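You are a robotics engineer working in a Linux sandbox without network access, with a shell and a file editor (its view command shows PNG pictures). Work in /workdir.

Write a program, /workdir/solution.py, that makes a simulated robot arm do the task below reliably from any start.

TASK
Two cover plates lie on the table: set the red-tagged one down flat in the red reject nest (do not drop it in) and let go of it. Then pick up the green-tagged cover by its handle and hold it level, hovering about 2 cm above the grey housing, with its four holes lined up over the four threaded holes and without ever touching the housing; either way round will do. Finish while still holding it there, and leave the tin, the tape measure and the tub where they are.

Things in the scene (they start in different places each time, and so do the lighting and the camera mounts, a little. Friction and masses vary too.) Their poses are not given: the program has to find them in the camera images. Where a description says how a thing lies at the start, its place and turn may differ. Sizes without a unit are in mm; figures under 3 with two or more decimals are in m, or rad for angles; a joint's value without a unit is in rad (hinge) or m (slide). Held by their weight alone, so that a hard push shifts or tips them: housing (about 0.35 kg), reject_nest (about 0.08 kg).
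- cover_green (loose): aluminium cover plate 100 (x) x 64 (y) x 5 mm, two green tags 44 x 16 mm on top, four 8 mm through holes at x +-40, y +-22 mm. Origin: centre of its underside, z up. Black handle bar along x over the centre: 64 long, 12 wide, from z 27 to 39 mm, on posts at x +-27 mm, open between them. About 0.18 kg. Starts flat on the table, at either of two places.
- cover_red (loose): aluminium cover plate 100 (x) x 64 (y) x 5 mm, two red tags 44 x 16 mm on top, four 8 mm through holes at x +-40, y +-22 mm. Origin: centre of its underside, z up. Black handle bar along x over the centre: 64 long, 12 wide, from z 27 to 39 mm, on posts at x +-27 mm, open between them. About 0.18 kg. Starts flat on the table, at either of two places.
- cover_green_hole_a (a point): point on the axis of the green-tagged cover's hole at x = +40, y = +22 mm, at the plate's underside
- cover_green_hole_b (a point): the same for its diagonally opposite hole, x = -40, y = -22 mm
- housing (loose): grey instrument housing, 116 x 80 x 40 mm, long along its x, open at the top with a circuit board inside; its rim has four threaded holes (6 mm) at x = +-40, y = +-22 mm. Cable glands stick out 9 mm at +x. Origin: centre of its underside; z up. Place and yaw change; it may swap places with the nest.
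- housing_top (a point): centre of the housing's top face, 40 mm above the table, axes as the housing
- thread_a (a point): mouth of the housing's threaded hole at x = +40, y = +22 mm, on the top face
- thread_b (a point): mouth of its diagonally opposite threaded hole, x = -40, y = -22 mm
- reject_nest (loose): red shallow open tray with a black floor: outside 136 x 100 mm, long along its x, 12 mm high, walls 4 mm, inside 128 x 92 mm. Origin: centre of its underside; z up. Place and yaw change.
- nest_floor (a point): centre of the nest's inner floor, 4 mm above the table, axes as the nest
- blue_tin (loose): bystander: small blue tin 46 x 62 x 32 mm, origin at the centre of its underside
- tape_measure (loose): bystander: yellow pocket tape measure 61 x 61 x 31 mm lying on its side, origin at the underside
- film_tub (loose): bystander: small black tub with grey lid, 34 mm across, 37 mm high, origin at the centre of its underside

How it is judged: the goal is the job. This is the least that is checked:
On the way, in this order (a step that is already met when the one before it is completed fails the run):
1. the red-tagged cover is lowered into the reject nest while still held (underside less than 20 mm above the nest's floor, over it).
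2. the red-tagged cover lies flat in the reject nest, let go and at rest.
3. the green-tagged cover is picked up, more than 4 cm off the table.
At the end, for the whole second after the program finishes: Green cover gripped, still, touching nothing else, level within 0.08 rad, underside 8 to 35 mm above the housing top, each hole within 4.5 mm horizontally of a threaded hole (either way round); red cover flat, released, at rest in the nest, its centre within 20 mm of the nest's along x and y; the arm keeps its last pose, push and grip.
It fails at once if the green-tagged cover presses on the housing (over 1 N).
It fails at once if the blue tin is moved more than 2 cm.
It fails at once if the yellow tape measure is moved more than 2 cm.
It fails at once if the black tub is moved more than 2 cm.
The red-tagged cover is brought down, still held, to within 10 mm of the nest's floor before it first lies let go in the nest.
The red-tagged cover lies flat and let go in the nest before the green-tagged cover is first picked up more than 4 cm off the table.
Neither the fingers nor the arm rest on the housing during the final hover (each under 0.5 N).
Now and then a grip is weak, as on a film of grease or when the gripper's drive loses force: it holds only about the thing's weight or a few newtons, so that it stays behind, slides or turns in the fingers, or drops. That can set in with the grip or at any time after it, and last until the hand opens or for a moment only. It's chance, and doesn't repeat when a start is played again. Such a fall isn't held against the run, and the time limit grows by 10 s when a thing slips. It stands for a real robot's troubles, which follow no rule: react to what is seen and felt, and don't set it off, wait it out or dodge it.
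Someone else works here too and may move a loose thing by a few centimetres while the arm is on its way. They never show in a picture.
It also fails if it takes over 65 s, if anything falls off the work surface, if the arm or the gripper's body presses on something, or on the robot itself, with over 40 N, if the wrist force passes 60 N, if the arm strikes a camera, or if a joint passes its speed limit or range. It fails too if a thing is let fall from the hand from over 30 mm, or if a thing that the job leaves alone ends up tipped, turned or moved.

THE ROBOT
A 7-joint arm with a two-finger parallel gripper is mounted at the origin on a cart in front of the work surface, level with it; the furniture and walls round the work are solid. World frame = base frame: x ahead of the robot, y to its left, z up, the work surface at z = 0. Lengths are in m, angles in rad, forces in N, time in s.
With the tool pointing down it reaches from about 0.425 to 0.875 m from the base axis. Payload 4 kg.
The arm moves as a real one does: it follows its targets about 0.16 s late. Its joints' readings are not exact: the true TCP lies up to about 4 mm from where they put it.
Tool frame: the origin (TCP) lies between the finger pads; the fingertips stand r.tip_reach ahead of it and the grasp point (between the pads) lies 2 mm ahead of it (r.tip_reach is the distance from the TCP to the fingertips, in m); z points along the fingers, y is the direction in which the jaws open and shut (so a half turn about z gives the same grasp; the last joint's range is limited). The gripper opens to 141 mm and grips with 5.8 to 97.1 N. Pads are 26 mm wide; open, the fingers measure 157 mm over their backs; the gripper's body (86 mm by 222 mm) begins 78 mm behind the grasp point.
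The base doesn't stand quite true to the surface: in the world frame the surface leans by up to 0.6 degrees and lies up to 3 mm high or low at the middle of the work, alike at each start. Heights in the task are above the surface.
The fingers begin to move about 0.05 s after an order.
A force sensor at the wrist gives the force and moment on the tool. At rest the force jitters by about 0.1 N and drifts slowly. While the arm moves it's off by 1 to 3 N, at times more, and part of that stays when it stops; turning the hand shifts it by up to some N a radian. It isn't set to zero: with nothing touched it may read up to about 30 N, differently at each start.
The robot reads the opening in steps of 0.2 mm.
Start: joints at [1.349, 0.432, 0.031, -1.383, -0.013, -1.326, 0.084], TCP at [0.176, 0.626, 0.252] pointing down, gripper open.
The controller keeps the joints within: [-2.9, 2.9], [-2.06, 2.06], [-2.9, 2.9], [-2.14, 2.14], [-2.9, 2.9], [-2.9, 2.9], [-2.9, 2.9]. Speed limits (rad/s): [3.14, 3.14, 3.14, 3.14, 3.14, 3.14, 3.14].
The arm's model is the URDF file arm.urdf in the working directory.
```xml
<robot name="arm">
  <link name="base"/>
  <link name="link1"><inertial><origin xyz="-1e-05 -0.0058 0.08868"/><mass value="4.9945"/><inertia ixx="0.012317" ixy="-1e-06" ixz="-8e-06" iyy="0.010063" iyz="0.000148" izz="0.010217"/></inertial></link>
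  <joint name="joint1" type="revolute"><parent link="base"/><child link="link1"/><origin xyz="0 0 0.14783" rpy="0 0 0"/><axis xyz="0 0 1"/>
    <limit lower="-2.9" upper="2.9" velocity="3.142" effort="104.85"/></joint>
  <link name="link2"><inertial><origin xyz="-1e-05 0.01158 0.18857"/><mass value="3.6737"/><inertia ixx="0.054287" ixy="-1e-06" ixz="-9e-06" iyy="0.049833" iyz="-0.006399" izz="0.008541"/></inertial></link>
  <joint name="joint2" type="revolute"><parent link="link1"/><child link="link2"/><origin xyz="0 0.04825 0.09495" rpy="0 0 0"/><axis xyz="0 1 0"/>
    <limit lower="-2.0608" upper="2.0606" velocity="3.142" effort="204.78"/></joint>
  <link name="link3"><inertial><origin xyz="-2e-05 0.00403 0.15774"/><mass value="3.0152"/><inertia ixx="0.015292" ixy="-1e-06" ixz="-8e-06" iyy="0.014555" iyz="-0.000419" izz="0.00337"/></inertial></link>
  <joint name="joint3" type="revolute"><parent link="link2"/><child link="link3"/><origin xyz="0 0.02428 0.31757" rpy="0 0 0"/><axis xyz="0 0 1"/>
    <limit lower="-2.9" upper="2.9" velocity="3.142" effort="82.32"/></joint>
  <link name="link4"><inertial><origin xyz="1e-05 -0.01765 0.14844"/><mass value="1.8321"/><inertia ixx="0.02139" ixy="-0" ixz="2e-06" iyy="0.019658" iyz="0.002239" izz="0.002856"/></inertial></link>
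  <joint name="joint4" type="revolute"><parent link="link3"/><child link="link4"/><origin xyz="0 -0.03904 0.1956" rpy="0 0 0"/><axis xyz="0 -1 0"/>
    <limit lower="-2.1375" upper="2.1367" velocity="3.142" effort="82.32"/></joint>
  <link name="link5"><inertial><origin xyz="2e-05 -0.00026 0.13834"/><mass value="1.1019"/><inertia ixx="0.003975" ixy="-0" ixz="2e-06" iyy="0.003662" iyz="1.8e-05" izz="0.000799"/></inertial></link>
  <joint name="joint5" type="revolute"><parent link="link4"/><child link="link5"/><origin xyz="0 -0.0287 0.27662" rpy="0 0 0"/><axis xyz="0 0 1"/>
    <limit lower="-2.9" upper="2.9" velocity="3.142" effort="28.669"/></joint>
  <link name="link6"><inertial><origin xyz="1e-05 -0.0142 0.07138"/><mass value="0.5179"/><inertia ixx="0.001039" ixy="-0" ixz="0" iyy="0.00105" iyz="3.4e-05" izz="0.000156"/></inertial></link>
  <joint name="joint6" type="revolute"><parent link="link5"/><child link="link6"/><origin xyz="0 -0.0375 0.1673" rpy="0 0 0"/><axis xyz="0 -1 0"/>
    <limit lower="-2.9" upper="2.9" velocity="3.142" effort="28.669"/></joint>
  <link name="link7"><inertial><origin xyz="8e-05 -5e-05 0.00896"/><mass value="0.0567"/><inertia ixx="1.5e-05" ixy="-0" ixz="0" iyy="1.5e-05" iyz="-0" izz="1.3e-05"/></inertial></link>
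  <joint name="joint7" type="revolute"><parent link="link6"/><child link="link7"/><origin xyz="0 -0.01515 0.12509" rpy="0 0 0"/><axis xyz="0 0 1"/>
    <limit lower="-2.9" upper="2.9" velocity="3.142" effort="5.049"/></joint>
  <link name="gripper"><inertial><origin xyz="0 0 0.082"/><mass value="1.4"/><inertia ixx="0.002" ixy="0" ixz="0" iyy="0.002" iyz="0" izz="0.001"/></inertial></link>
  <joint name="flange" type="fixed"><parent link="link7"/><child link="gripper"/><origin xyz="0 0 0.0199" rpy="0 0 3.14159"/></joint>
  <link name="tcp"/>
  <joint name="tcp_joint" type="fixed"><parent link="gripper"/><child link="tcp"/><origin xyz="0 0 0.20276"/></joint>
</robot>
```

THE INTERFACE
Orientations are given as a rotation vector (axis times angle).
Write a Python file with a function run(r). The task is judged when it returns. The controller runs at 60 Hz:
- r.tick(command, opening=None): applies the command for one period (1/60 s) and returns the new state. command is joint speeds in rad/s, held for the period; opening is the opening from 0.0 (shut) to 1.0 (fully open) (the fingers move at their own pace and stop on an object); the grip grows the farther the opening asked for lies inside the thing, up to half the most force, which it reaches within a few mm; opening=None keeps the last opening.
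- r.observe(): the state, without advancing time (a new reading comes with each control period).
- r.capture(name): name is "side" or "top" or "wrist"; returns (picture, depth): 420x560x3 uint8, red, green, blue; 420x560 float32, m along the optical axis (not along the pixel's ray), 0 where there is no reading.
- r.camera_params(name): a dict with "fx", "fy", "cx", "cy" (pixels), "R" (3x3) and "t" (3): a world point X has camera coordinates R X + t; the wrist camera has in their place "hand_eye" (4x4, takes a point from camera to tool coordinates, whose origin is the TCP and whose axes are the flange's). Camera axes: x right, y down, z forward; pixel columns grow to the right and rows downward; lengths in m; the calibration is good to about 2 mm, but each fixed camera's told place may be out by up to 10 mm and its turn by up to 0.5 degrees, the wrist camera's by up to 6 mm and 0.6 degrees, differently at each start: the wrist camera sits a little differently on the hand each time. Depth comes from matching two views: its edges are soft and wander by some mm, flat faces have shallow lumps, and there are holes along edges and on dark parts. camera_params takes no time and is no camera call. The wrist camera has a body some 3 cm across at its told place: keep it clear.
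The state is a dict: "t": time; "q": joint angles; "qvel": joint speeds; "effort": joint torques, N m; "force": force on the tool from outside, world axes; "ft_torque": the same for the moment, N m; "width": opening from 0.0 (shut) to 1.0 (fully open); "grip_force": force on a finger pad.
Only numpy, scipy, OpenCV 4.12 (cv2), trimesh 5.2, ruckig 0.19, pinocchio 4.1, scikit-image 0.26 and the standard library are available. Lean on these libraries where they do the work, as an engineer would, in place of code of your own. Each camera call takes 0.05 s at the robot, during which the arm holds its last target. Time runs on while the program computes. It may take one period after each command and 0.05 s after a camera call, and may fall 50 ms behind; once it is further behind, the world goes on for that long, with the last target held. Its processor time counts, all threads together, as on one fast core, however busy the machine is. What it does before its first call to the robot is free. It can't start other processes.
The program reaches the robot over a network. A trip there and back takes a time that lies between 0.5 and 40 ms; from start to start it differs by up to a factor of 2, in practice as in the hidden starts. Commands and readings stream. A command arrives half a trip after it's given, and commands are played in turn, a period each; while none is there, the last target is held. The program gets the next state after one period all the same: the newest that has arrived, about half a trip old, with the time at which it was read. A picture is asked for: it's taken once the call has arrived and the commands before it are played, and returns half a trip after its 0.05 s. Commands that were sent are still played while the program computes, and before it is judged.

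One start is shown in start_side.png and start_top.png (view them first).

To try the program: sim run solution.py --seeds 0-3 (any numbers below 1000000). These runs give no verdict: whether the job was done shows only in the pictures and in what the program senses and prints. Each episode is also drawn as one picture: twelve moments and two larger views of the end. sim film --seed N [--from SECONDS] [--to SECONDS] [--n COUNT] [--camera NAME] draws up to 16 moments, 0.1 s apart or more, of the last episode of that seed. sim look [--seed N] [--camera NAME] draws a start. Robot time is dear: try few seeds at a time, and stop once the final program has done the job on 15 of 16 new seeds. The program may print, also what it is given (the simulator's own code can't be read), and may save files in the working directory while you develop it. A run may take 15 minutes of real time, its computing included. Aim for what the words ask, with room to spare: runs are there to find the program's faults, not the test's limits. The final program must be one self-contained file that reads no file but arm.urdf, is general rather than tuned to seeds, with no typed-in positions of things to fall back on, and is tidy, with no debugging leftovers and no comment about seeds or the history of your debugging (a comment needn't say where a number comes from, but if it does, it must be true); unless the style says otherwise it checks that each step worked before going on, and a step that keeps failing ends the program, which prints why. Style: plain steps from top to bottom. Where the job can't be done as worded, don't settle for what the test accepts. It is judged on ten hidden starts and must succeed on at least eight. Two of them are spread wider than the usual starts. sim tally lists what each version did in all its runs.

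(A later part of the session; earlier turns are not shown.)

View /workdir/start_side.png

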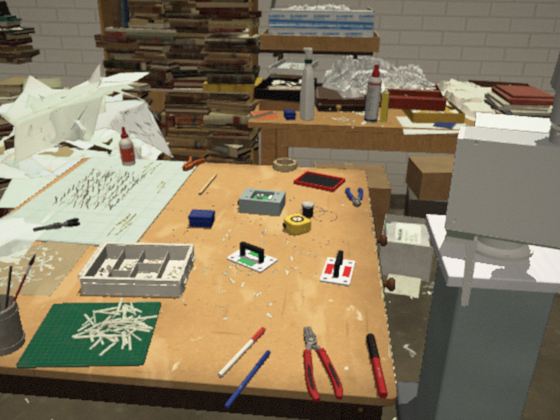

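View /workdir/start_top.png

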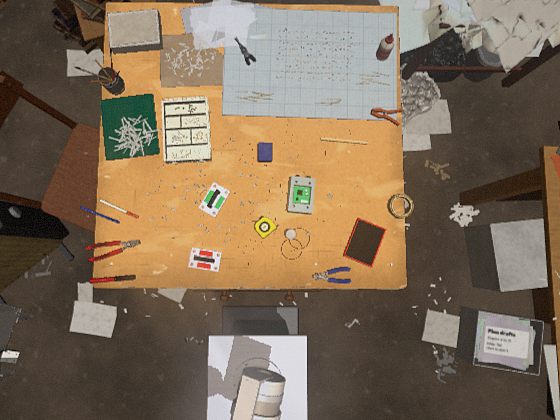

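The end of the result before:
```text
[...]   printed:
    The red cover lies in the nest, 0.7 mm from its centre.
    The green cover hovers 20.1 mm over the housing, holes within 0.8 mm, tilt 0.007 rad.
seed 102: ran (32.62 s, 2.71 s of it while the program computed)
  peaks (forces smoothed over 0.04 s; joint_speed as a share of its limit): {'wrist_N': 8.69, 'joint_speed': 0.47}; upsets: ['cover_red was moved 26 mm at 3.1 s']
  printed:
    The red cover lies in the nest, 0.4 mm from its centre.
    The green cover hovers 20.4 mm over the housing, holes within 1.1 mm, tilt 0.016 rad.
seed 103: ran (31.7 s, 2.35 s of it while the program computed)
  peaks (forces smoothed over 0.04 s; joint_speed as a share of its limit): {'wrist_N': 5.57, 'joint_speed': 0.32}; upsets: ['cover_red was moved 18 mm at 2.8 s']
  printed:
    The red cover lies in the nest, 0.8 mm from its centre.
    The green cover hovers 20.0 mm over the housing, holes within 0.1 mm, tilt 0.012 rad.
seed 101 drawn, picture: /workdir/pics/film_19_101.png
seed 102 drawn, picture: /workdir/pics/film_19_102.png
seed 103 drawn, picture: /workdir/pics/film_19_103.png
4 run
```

```bash
cd /workdir; rm dev/s_*; sim run dev/p0.py --seeds 100 >/dev/null; python - <<'E'
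import sys;sys.path.insert(0,'dev')
from off import *
d=pickle.load(open(glob.glob('dev/s_*')[0],'rb'));(im,D),p=d['top'];v=mk((im,D,p,np.eye(4)))
for n in SHAPES: s,T=v.search(n,(.635,0,0),.55,.0035);print(n,s,six(T));print(im[tuple(v.project(transform(T,np.array([0,0,.039]))).round().astype(int)[::-1])])
cv2.imwrite('dev/m.png',cv2.resize(im[80:320,80:440,::-1],None,fx=4,fy=4,interpolation=0))
E
```

View /workdir/dev/m.png

```text
red cover 0.49565919704698086 [508.5   237.5     0.      1.047   0.      0.   ]
[110  85  68]
green cover 0.8249388713399392 [893.5   482.5     0.      1.361   0.      0.   ]
[ 58 100  67]
nest 0.8668327980797754 [ 596.    -266.5      0.       0.419    0.       0.   ]
[95 75 49]
housing 0.9734127978379262 [886.5   391.5     0.      1.676   0.      0.   ]
[ 76 106  76]
```

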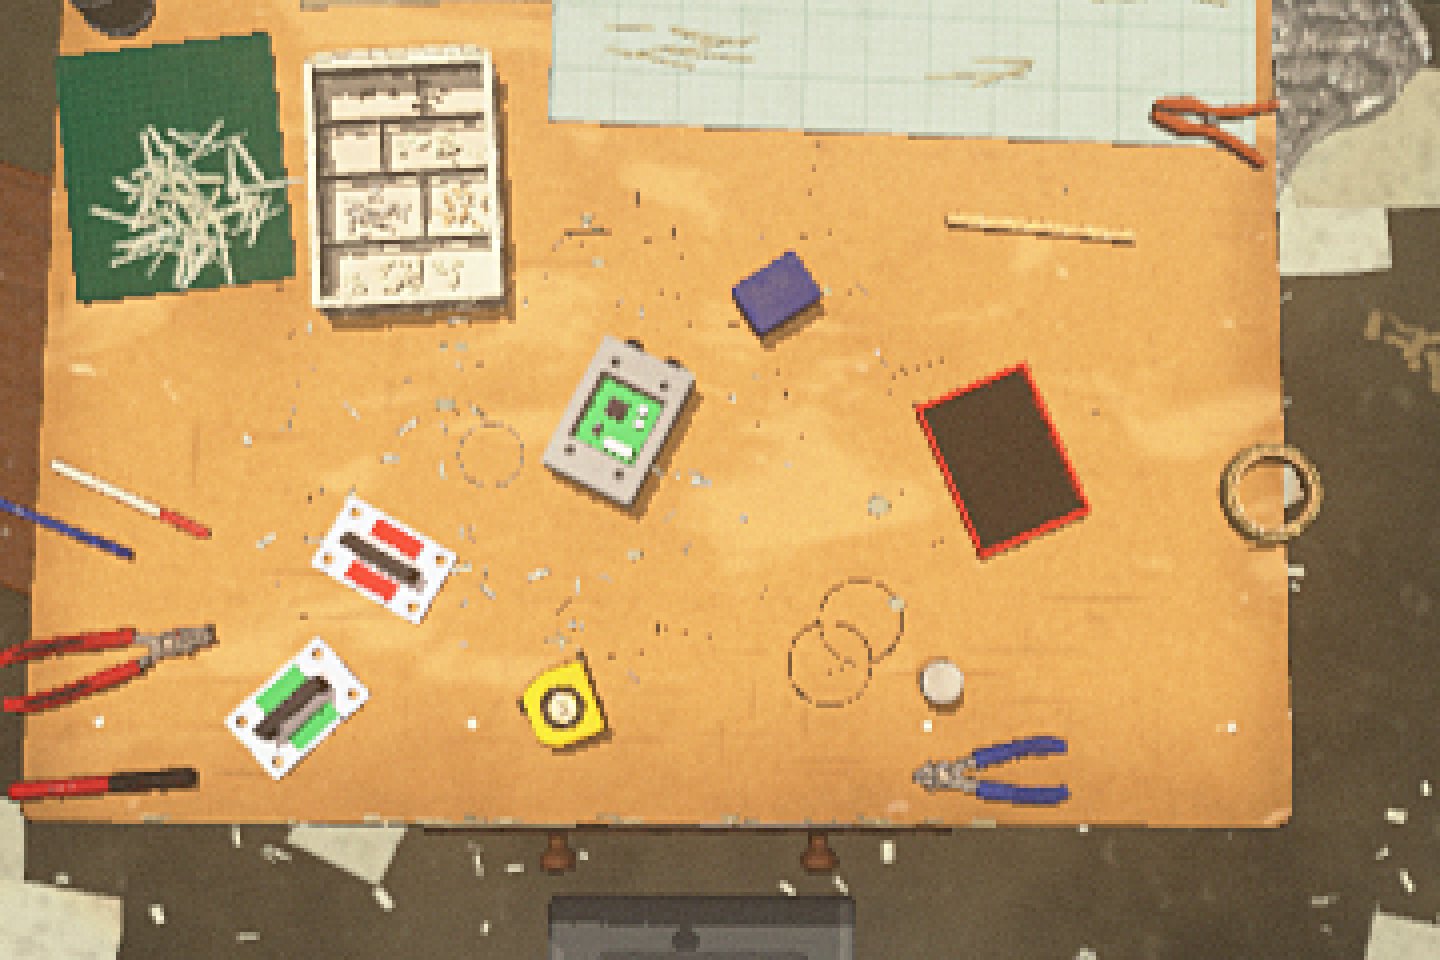

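```bash
cd /workdir; PYTHONPATH=dev python - <<'E'
from ed import rep
import ed
a=ed.s.index("        hue, saturation, value = cv2.split");b=ed.s.index("        patches, cells =")
rep(ed.s[a:b],'''        masks = {**self.colours, "raised": self.heights > centre[2] + 0.02}
''')
rep("colours[colour].astype","masks[kind].astype");rep("for colour, height, _ in patches","for kind, height, _ in patches")
rep("# (colour, height, rectangles), for finding it","# (colour or \"raised\", height, rectangles), for finding it")
rep('''    def search(self''','''    @cached_property
    def heights(self):
        return self.cloud(self.nearest)[..., 2]

    @cached_property
    def colours(self):
        hue, saturation, value = cv2.split(cv2.cvtColor(self.picture / 255, cv2.COLOR_RGB2HSV))
        value = value / np.percentile(value, 85)
        red = ((hue < 14) | (hue > 335)) & (saturation > 0.45) & (value > 0.2)
        green = (hue > 85) & (hue < 175) & (saturation > 0.25) & (value > 0.2)
        plain = ~red & ~green
        return {"red": red, "green": green, "dark": plain & (value < 0.58),
                "pale": plain & (saturation < 0.4) & (value > 0.2)}

    def search(self''')
rep("from itertools","from functools import cached_property\nfrom itertools")
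rep('''("dark", 39, [(0, 0, 60, 10)]),''','''("dark", 39, bar), ("raised", 39, bar),''')
rep('''    tags = [(0, 20, 44, 16), (0, -20, 44, 16)]
''','''    tags, bar = [(0, 20, 44, 16), (0, -20, 44, 16)], [(0, 0, 60, 10)]
''')
rep('''("green", 26, [(0, 0, 54, 48)])],''','''("green", 26, [(0, 0, 54, 48)]), ("raised", 40, [(46, 0, 22, 78), (-46, 0, 22, 78)])],''')
E
sim run dev/p0.py --seeds 20-39 >/dev/null
cat > dev/t.py <<'E'
from off import *
import solution
o=[]
for f in sorted(glob.glob('dev/s_*')):
    d=pickle.load(open(f,'rb'));(im,D),p=d['top'];v=mk((im,D,p,np.eye(4)));c=v.cloud(v.depth);tb=np.median(c[abs(c[...,2])<.04,2]);row=[];w=im[...,::-1].copy()
    for n,col in zip(SHAPES,[(0,0,255),(0,160,0),(255,0,255),(255,0,0)]):
        s,T=v.search(n,(.63,0,tb),.55,.0035);px=tuple(map(int,v.project(T[:3,3])))
        i2=cv2.circle(im.copy(),px,28,(220,160,80),-1);s2,_=mk((i2,D,p,np.eye(4))).search(n,(.63,0,tb),.55,.0035);row.append('%.2f/%.2f'%(s,s2));cv2.circle(w,px,26,col,2)
    print(*row);o.append(w[110:310,90:420])
cv2.imwrite('dev/m.png',np.vstack([np.hstack(o[i:i+5]) for i in range(0,20,5)]))
E
python dev/t.py & python dev/d.py | tail -6 > dev/d.txt; wait; cat dev/d.txt
```

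View /workdir/dev/m.png

```text
0.89/0.46 0.93/0.70 0.87/0.35 0.89/0.59
0.92/0.59 0.92/0.69 0.86/0.31 0.90/0.62
0.91/0.57 0.91/0.67 0.91/0.32 0.89/0.61
0.91/0.62 0.91/0.70 0.91/0.35 0.92/0.60
0.90/0.58 0.93/0.64 0.83/0.34 0.92/0.60
0.94/0.59 0.91/0.68 0.87/0.32 0.90/0.62
0.91/0.62 0.91/0.67 0.87/0.34 0.91/0.57
0.91/0.58 0.92/0.72 0.90/0.36 0.89/0.59
0.91/0.60 0.92/0.67 0.83/0.32 0.90/0.59
0.90/0.60 0.92/0.67 0.91/0.33 0.92/0.60
0.91/0.63 0.91/0.66 0.89/0.35 0.90/0.61
0.93/0.63 0.92/0.71 0.87/0.33 0.91/0.63
0.91/0.63 0.93/0.68 0.85/0.36 0.90/0.61
0.91/0.59 0.92/0.63 0.79/0.31 0.91/0.61
0.89/0.48 0.89/0.65 0.91/0.33 0.90/0.60
0.91/0.60 0.91/0.65 0.87/0.32 0.92/0.61
0.92/0.59 0.91/0.66 0.84/0.31 0.90/0.59
0.88/0.61 0.92/0.62 0.88/0.34 0.93/0.61
0.90/0.63 0.92/0.68 0.83/0.35 0.92/0.59
0.89/0.60 0.88/0.65 0.84/0.32 0.92/0.62
0.91/0.58 0.88/0.63 0.84/0.32 0.91/0.61
(1, 1, 1) 184 [] {'top red cover': 0.88, 'top green cover': 0.89, 'top nest': 0.81, 'top housing': 0.9, 'red cover': 0.84, 'nest': 0.56, 'green cover': 0.93, 'housing': 0.89}
(0.55, 0.55, 0.55) 184 [] {'top red cover': 0.88, 'top green cover': 0.89, 'top nest': 0.81, 'top housing': 0.9, 'red cover': 0.84, 'nest': 0.56, 'green cover': 0.93, 'housing': 0.89}
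(0.7, 0.7, 0.7) 184 [] {'top red cover': 0.88, 'top green cover': 0.89, 'top nest': 0.81, 'top housing': 0.9, 'red cover': 0.84, 'nest': 0.56, 'green cover': 0.93, 'housing': 0.89}
(1.4, 1.4, 1.4) 184 [('3311.pkl', 15, 'housing', False)] {'top red cover': 0.85, 'top green cover': 0.88, 'top nest': 0.78, 'top housing': 0.9, 'red cover': 0.84, 'nest': 0.55, 'green cover': 0.93, 'housing': 0.89}
(1.1, 1, 0.85) 184 [] {'top red cover': 0.88, 'top green cover': 0.87, 'top nest': 0.81, 'top housing': 0.9, 'red cover': 0.83, 'nest': 0.56, 'green cover': 0.9, 'housing': 0.88}
(0.88, 1, 1.12) 184 [('3311.pkl', 15, 'housing', False)] {'top red cover': 0.86, 'top green cover': 0.91, 'top nest': 0.81, 'top housing': 0.91, 'red cover': 0.85, 'nest': 0.55, 'green cover': 0.94, 'housing': 0.89}
```

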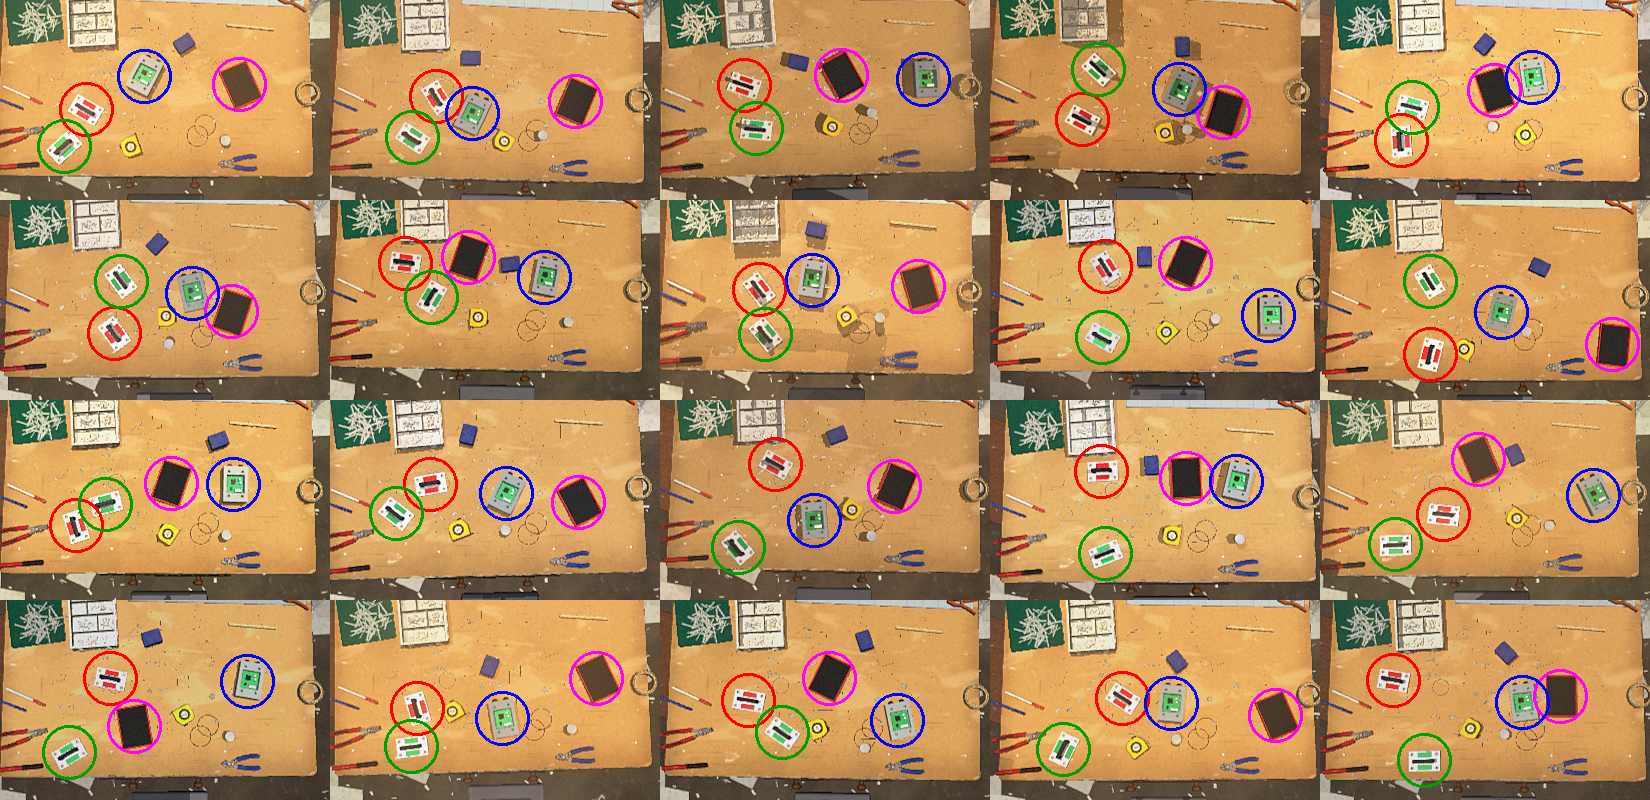

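```bash
cd /workdir; PYTHONPATH=dev python - <<'E'
from ed import rep
rep('''    lying = relative(scene.locate(view, NEST, SLIDING), scene.locate(view, RED))
''','''    nest = view.fit(NEST, scene.poses[NEST], SLIDING)
    if nest is None:
        nest = scene.locate(view, NEST, SLIDING)
    lying = relative(nest, scene.locate(view, RED))
''')
E
awk 'length>120' solution.py; sim run solution.py --seeds 100; sim run solution.py --seeds 200-207
```

```text
seed 100: ran (48.24 s, 4.14 s of it while the program computed)
  peaks (forces smoothed over 0.04 s; joint_speed as a share of its limit): {'wrist_N': 13.54, 'joint_speed': 0.5}
  printed:
    The red cover lies in the nest, 0.2 mm from its centre.
    At 29.7 s: the grip has gone weak.
    The green cover hovers 20.0 mm over the housing, holes within 0.6 mm, tilt 0.006 rad.
seed 100 drawn, picture: /workdir/pics/film_41_100.png
1 run
seed 200: ran (33.6 s, 3.33 s of it while the program computed)
  peaks (forces smoothed over 0.04 s; joint_speed as a share of its limit): {'wrist_N': 7.42, 'joint_speed': 0.34}
  printed:
    The red cover lies in the nest, 1.1 mm from its centre.
    The green cover hovers 19.8 mm over the housing, holes within 0.1 mm, tilt 0.007 rad.
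seed 201: ran (33.69 s, 3.31 s of it while the program computed)
  peaks (forces smoothed over 0.04 s; joint_speed as a share of its limit): {'wrist_N': 6.91, 'joint_speed': 0.36}
  printed:
    The red cover lies in the nest, 0.8 mm from its centre.
    The green cover hovers 20.2 mm over the housing, holes within 0.6 mm, tilt 0.027 rad.
seed 202: ran (33.55 s, 3.28 s of it while the program computed)
  peaks (forces smoothed over 0.04 s; joint_speed as a share of its limit): {'wrist_N': 7.97, 'joint_speed': 0.28}
  printed:
    The red cover lies in the nest, 0.3 mm from its centre.
    The green cover hovers 19.9 mm over the housing, holes within 0.6 mm, tilt 0.005 rad.
seed 203: ran (34.64 s, 3.17 s of it while the program computed)
  peaks (forces smoothed over 0.04 s; joint_speed as a share of its limit): {'wrist_N': 15.14, 'joint_speed': 0.37}; upsets: ['cover_red was moved 23 mm at 3.9 s']
  printed:
    The red cover lies in the nest, 0.9 mm from its centre.
    The green cover hovers 19.8 mm over the housing, holes within 0.3 mm, tilt 0.012 rad.
seed 204: ran (33.32 s, 3.39 s of it while the program computed)
  peaks (forces smoothed over 0.04 s; joint_speed as a share of its limit): {'wrist_N': 12.32, 'joint_speed': 0.5}
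  printed:
    The red cover lies in the nest, 0.4 mm from its centre.
    The green cover hovers 19.9 mm over the housing, holes within 0.2 mm, tilt 0.009 rad.
seed 205: ran (33.87 s, 3.48 s of it while the program computed)
  peaks (forces smoothed over 0.04 s; joint_speed as a share of its limit): {'wrist_N': 10.14, 'joint_speed': 0.46}; upsets: ['cover_red was moved 21 mm at 3.7 s']
  printed:
    The red cover lies in the nest, 0.2 mm from its centre.
    The green cover hovers 20.1 mm over the housing, holes within 0.8 mm, tilt 0.010 rad.
seed 206: ran (40.43 s, 3.79 s of it while the program computed)
  peaks (forces smoothed over 0.04 s; joint_speed as a share of its limit): {'wrist_N': 7.67, 'joint_speed': 0.35}; upsets: ['cover_red was moved 22 mm at 3.7 s']
  printed:
    The red cover lies in the nest, 0.8 mm from its centre.
    At 25.5 s: the fingers have no firm hold on the green cover's handle.
    The green cover hovers 20.0 mm over the housing, holes within 0.5 mm, tilt 0.011 rad.
seed 207: ran (33.96 s, 3.39 s of it while the program computed)
  peaks (forces smoothed over 0.04 s; joint_speed as a share of its limit): {'wrist_N': 5.97, 'joint_speed': 0.49}; upsets: ['cover_red was moved 16 mm at 3.2 s']
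  printed:
    The red cover lies in the nest, 0.4 mm from its centre.
    The green cover hovers 19.5 mm over the housing, holes within 0.3 mm, tilt 0.017 rad.
seed 200 drawn, picture: /workdir/pics/film_49_200.png
seed 201 drawn, picture: /workdir/pics/film_49_201.png
seed 202 drawn, picture: /workdir/pics/film_49_202.png
seed 203 drawn, picture: /workdir/pics/film_49_203.png
seed 204 drawn, picture: /workdir/pics/film_49_204.png
seed 205 drawn, picture: /workdir/pics/film_49_205.png
seed 206 drawn, picture: /workdir/pics/film_49_206.png
seed 207 drawn, picture: /workdir/pics/film_49_207.png
8 run
```

```bash
cd /workdir; sim run solution.py --seeds 208-215 | grep -v drawn; python - <<'E'
import cv2,glob,numpy as np
im=[cv2.imread(glob.glob(f'pics/film_*_{s}.png')[-1]) for s in range(200,216)]
g=lambda o:np.vstack([np.hstack(o[i:i+4]) for i in range(0,16,4)])
cv2.imwrite('dev/m.png',g([cv2.resize(i[805:935,180:360],None,fx=2.6,fy=2.6,interpolation=cv2.INTER_CUBIC) for i in im]))
cv2.imwrite('dev/n.png',g([cv2.resize(i[780:1000,740:1060],None,fx=1.5,fy=1.5) for i in im]))
E
```

View /workdir/dev/m.png

View /workdir/dev/n.png

```text
seed 208: ran (44.76 s, 3.88 s of it while the program computed)
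  peaks (forces smoothed over 0.04 s; joint_speed as a share of its limit): {'wrist_N': 12.06, 'joint_speed': 0.47}
  printed:
    The red cover lies in the nest, 0.3 mm from its centre.
    At 26.2 s: the grip has gone weak.
    The green cover hovers 20.2 mm over the housing, holes within 0.7 mm, tilt 0.016 rad.
seed 209: ran (37.79 s, 3.92 s of it while the program computed)
  peaks (forces smoothed over 0.04 s; joint_speed as a share of its limit): {'wrist_N': 6.96, 'joint_speed': 0.43}
  printed:
    The red cover lies in the nest, 0.5 mm from its centre.
    At 22.4 s: the fingers have no firm hold on the green cover's handle.
    The green cover hovers 19.9 mm over the housing, holes within 0.5 mm, tilt 0.007 rad.
seed 210: ran (32.96 s, 3.7 s of it while the program computed)
  peaks (forces smoothed over 0.04 s; joint_speed as a share of its limit): {'wrist_N': 7.97, 'joint_speed': 0.47}; upsets: ['cover_red was moved 23 mm at 3.8 s']
  printed:
    The red cover lies in the nest, 1.0 mm from its centre.
    The green cover hovers 20.1 mm over the housing, holes within 0.3 mm, tilt 0.003 rad.
seed 211: ran (33.98 s, 3.4 s of it while the program computed)
  peaks (forces smoothed over 0.04 s; joint_speed as a share of its limit): {'wrist_N': 5.85, 'joint_speed': 0.26}; upsets: ['cover_red was moved 22 mm at 3.7 s']
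  printed:
    The red cover lies in the nest, 0.8 mm from its centre.
    The green cover hovers 20.3 mm over the housing, holes within 0.3 mm, tilt 0.010 rad.
seed 212: stopped at 65.00 s: out of time (65.0 s, 5.29 s of it while the program computed)
  peaks (forces smoothed over 0.04 s; joint_speed as a share of its limit): {'wrist_N': 16.97, 'joint_speed': 0.47}
  printed:
    The red cover lies in the nest, 0.3 mm from its centre.
    At 54.0 s: the green cover does not line up with the housing.
seed 213: ran (48.23 s, 3.99 s of it while the program computed)
  peaks (forces smoothed over 0.04 s; joint_speed as a share of its limit): {'wrist_N': 12.23, 'joint_speed': 0.51}
  printed:
    At 12.1 s: the grip has gone weak.
    The red cover lies in the nest, 0.9 mm from its centre.
    The green cover hovers 20.2 mm over the housing, holes within 1.2 mm, tilt 0.004 rad.
seed 214: ran (35.33 s, 3.72 s of it while the program computed)
  peaks (forces smoothed over 0.04 s; joint_speed as a share of its limit): {'wrist_N': 6.05, 'joint_speed': 0.34}; upsets: ['cover_red was moved 24 mm at 4.4 s']
  printed:
    The red cover lies in the nest, 0.9 mm from its centre.
    The green cover hovers 20.0 mm over the housing, holes within 0.7 mm, tilt 0.005 rad.
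seed 215: ran (34.26 s, 3.58 s of it while the program computed)
  peaks (forces smoothed over 0.04 s; joint_speed as a share of its limit): {'wrist_N': 6.07, 'joint_speed': 0.45}; upsets: ['cover_red was moved 25 mm at 3.6 s']
  printed:
    The red cover lies in the nest, 1.1 mm from its centre.
    The green cover hovers 20.5 mm over the housing, holes within 1.0 mm, tilt 0.026 rad.
8 run
```

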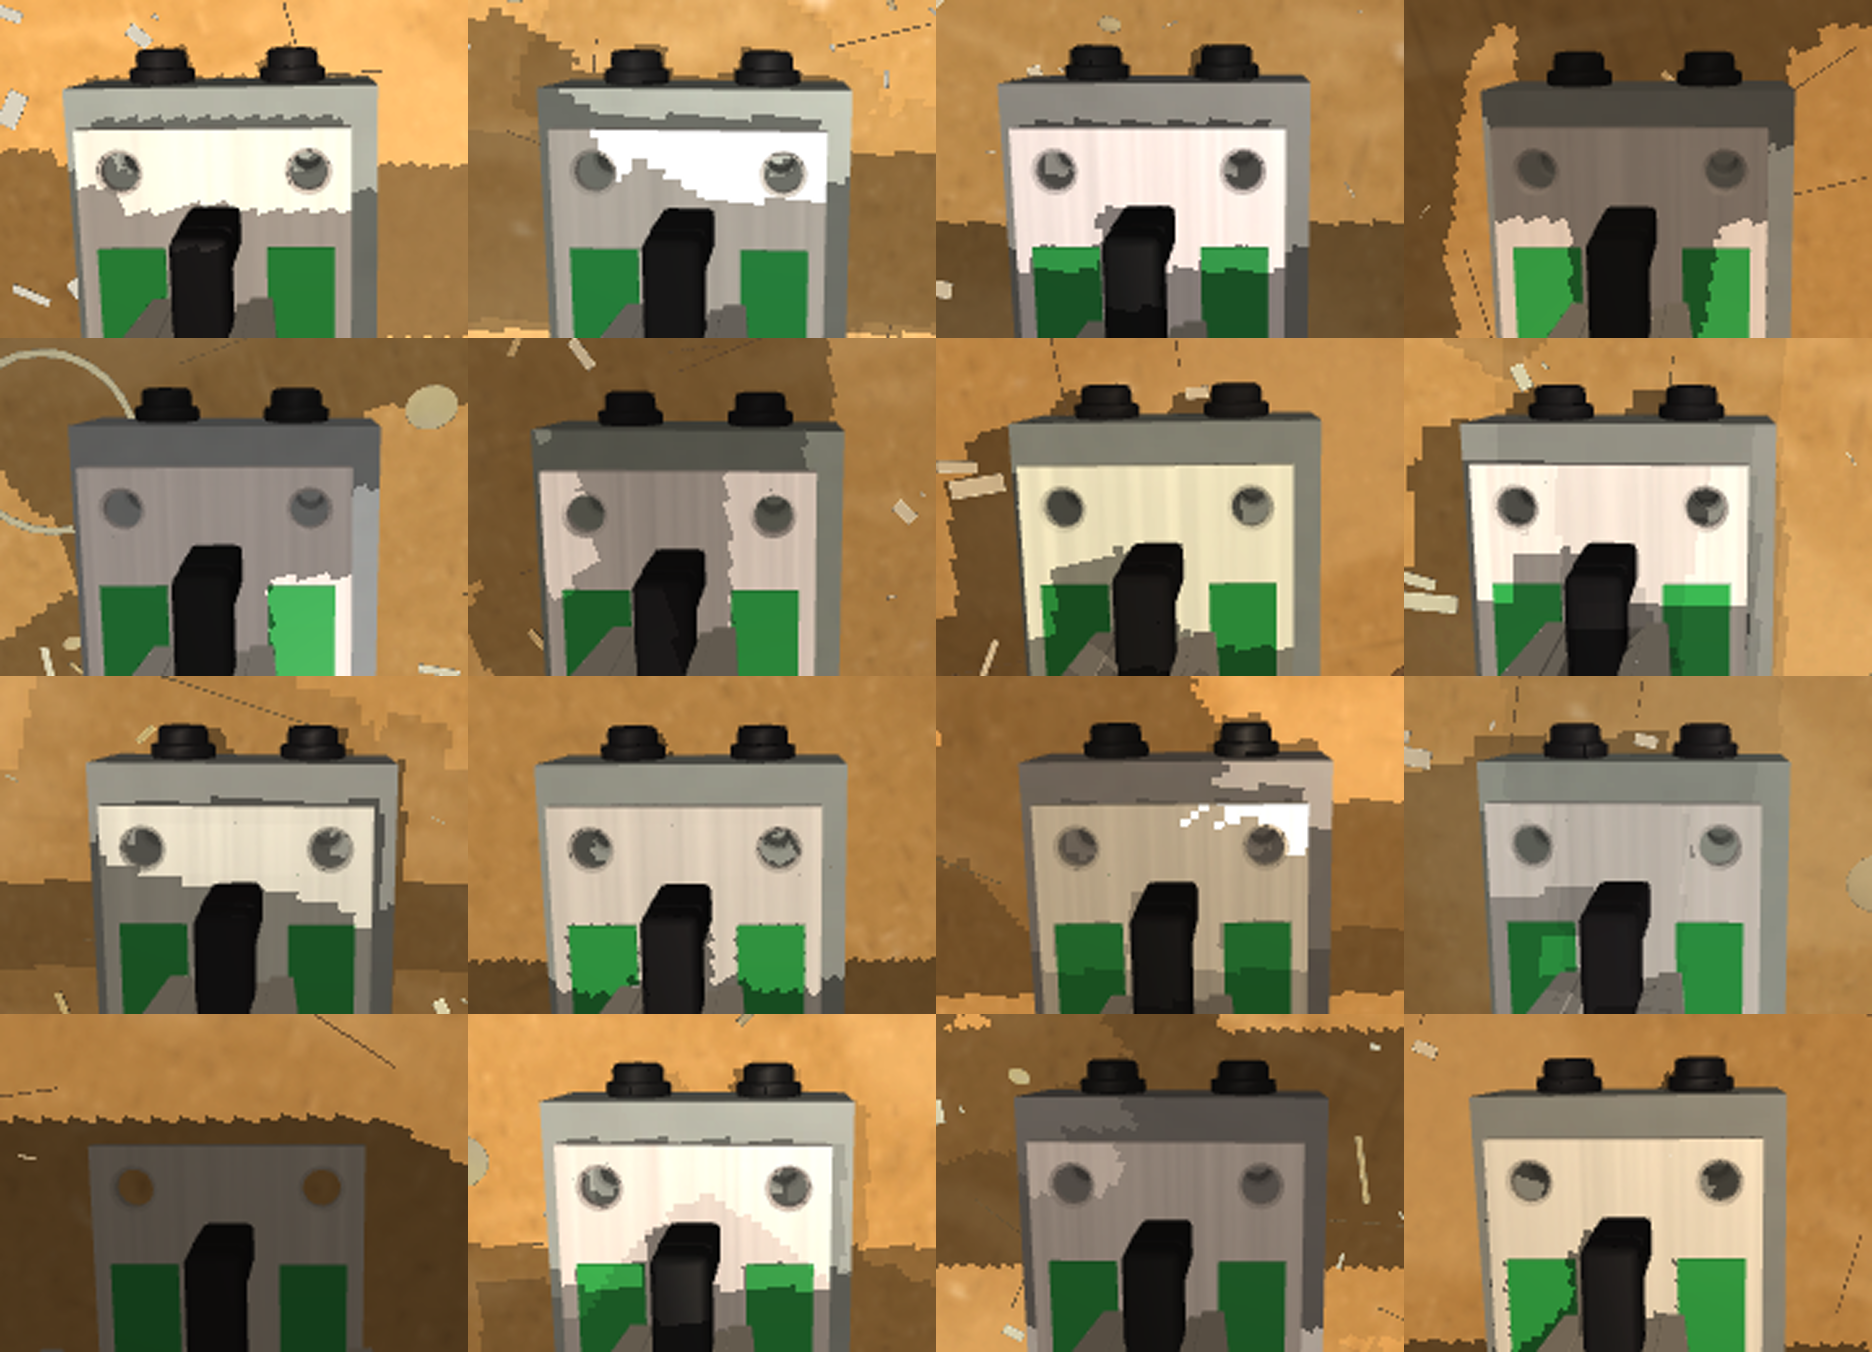

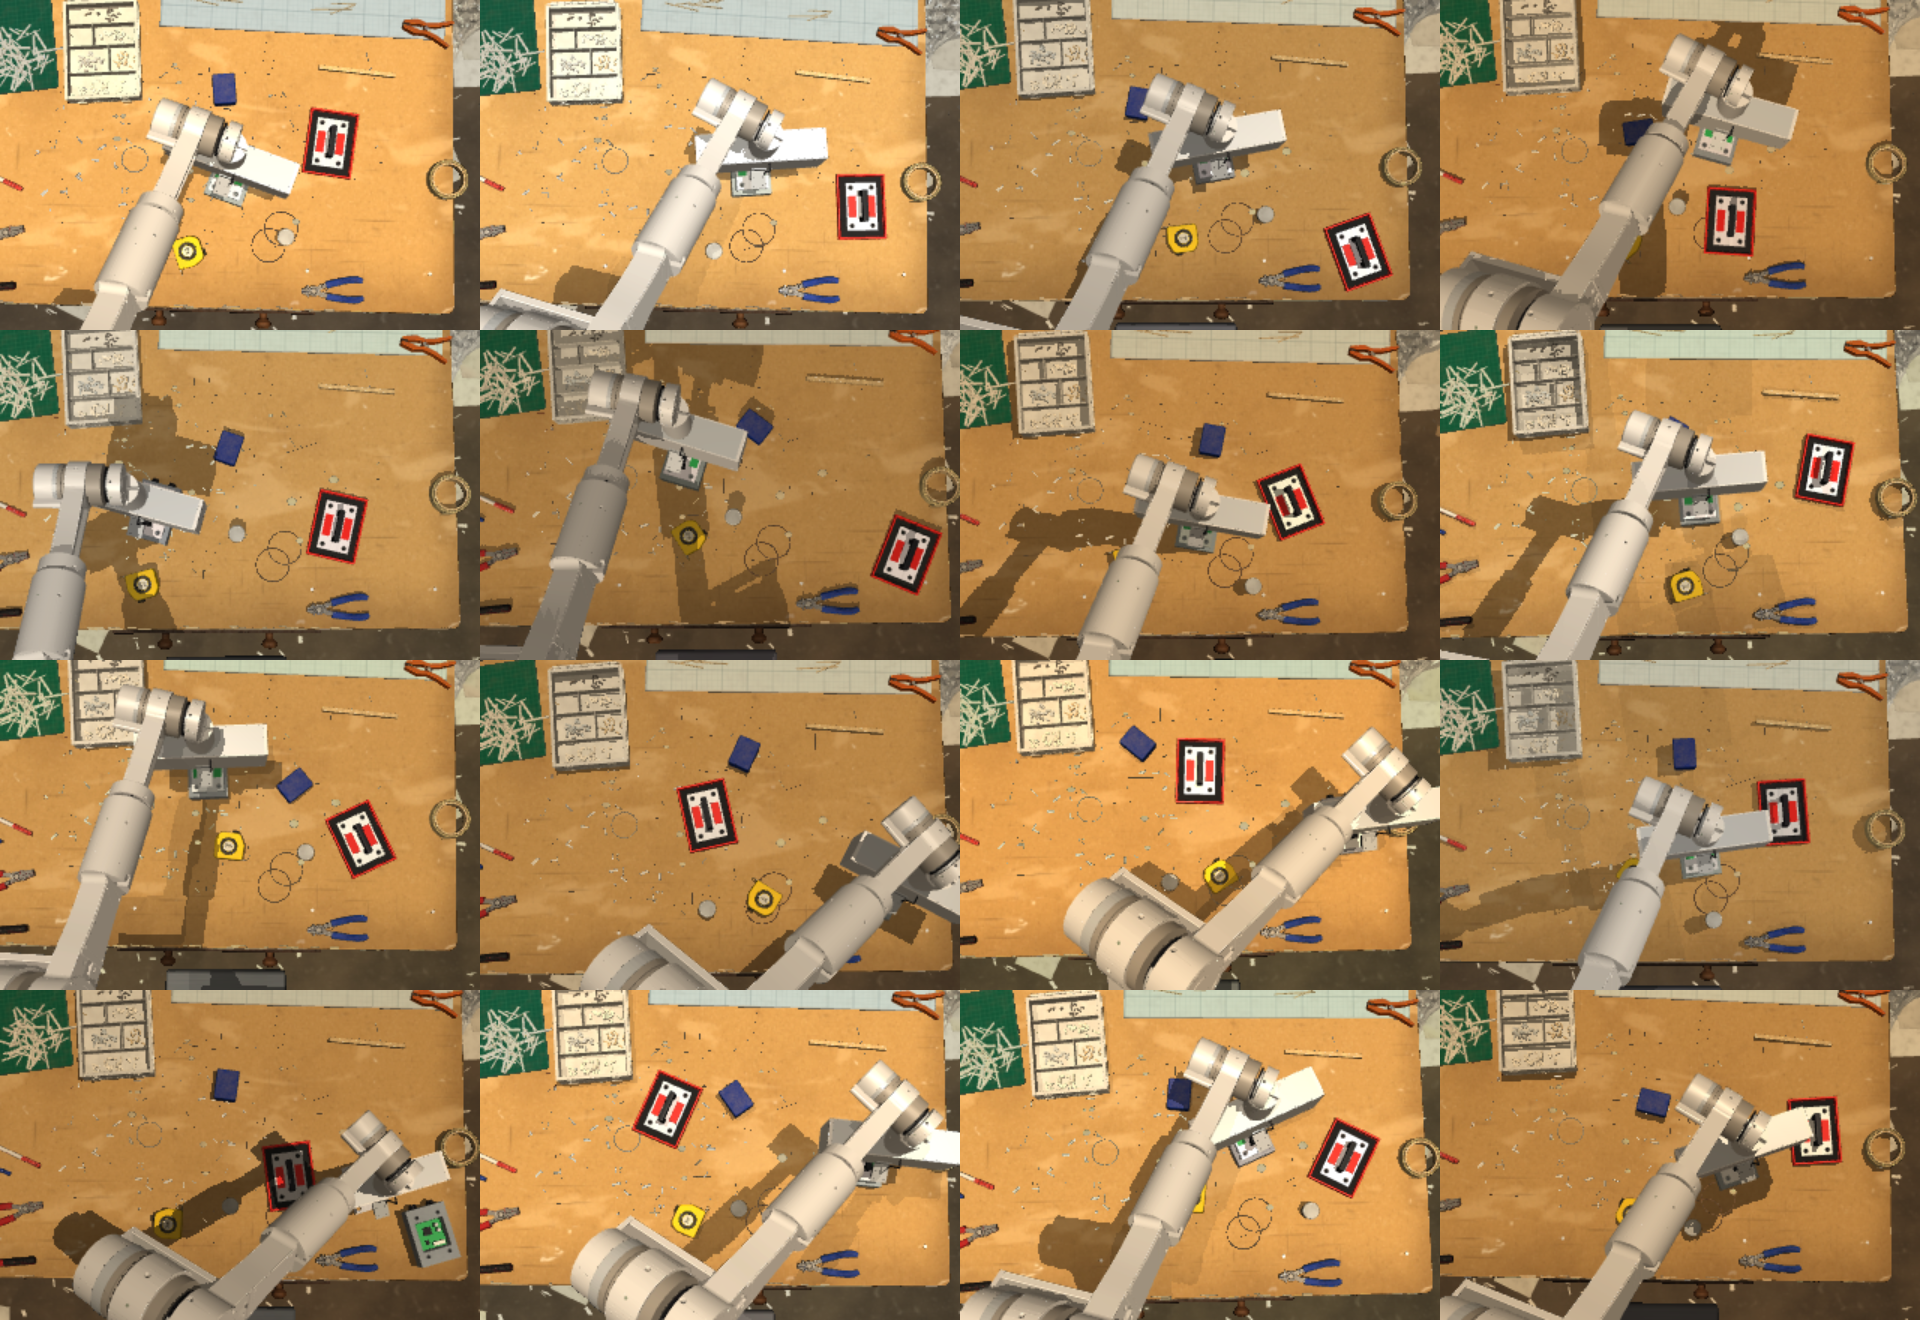

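```bash
cd /workdir; p=$(sim film --seed 212 --from 28 --to 41 --n 9 --camera wrist | grep -o '/workdir[^ ]*png'); cp $p dev/m.png; sim tally; grep -n -i "seed\|debug\|pickle\|open(" solution.py
```

View /workdir/dev/m.png

```bash
cd /workdir; a=$(sim film --seed 208 --from 24.5 --to 32 --n 8 --camera wrist | grep -o '/workdir[^ ]*png'); b=$(sim film --seed 213 --from 10.5 --to 20 --n 8 --camera wrist | grep -o '/workdir[^ ]*png'); python -c "
import cv2,numpy as np;cv2.imwrite('dev/n.png',np.vstack([cv2.imread('$a'),cv2.imread('$b')]))"
```

View /workdir/dev/n.png

```text
version 1, dev/p0.py: 22 runs, on seeds 0,20-39,100; peak wrist force 0 N, highest fall 0 mm, largest shift of a thing to be left alone 0 mm
version 2, dev/p1.py: 1 runs, on seeds 6; peak wrist force 7 N, highest fall 0 mm, largest shift of a thing to be left alone 0 mm
version 3, dev/w.py: 4 runs, on seeds 0-3; peak wrist force 0 N, highest fall 0 mm, largest shift of a thing to be left alone 0 mm
version 4, dev/w.py: 1 runs, on seeds 0; peak wrist force 12 N, highest fall 0 mm, largest shift of a thing to be left alone 0 mm
version 5, dev/w.py: 5 runs, on seeds 1-5; peak wrist force 11 N, highest fall 0 mm, largest shift of a thing to be left alone 0 mm
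version 6, dev/w.py: 1 runs, on seeds 3; peak wrist force 6 N, highest fall 0 mm, largest shift of a thing to be left alone 0 mm
version 7, dev/wi.py: 2 runs, on seeds 7-8; peak wrist force 13 N, highest fall 51 mm, largest shift of a thing to be left alone 2 mm
version 8, solution.py: 4 runs, on seeds 100-103; peak wrist force 10 N, highest fall 0 mm, largest shift of a thing to be left alone 0 mm
version 9, solution.py as it stands: 17 runs, on seeds 100,200-215; peak wrist force 17 N, highest fall 0 mm, largest shift of a thing to be left alone 0 mm
```

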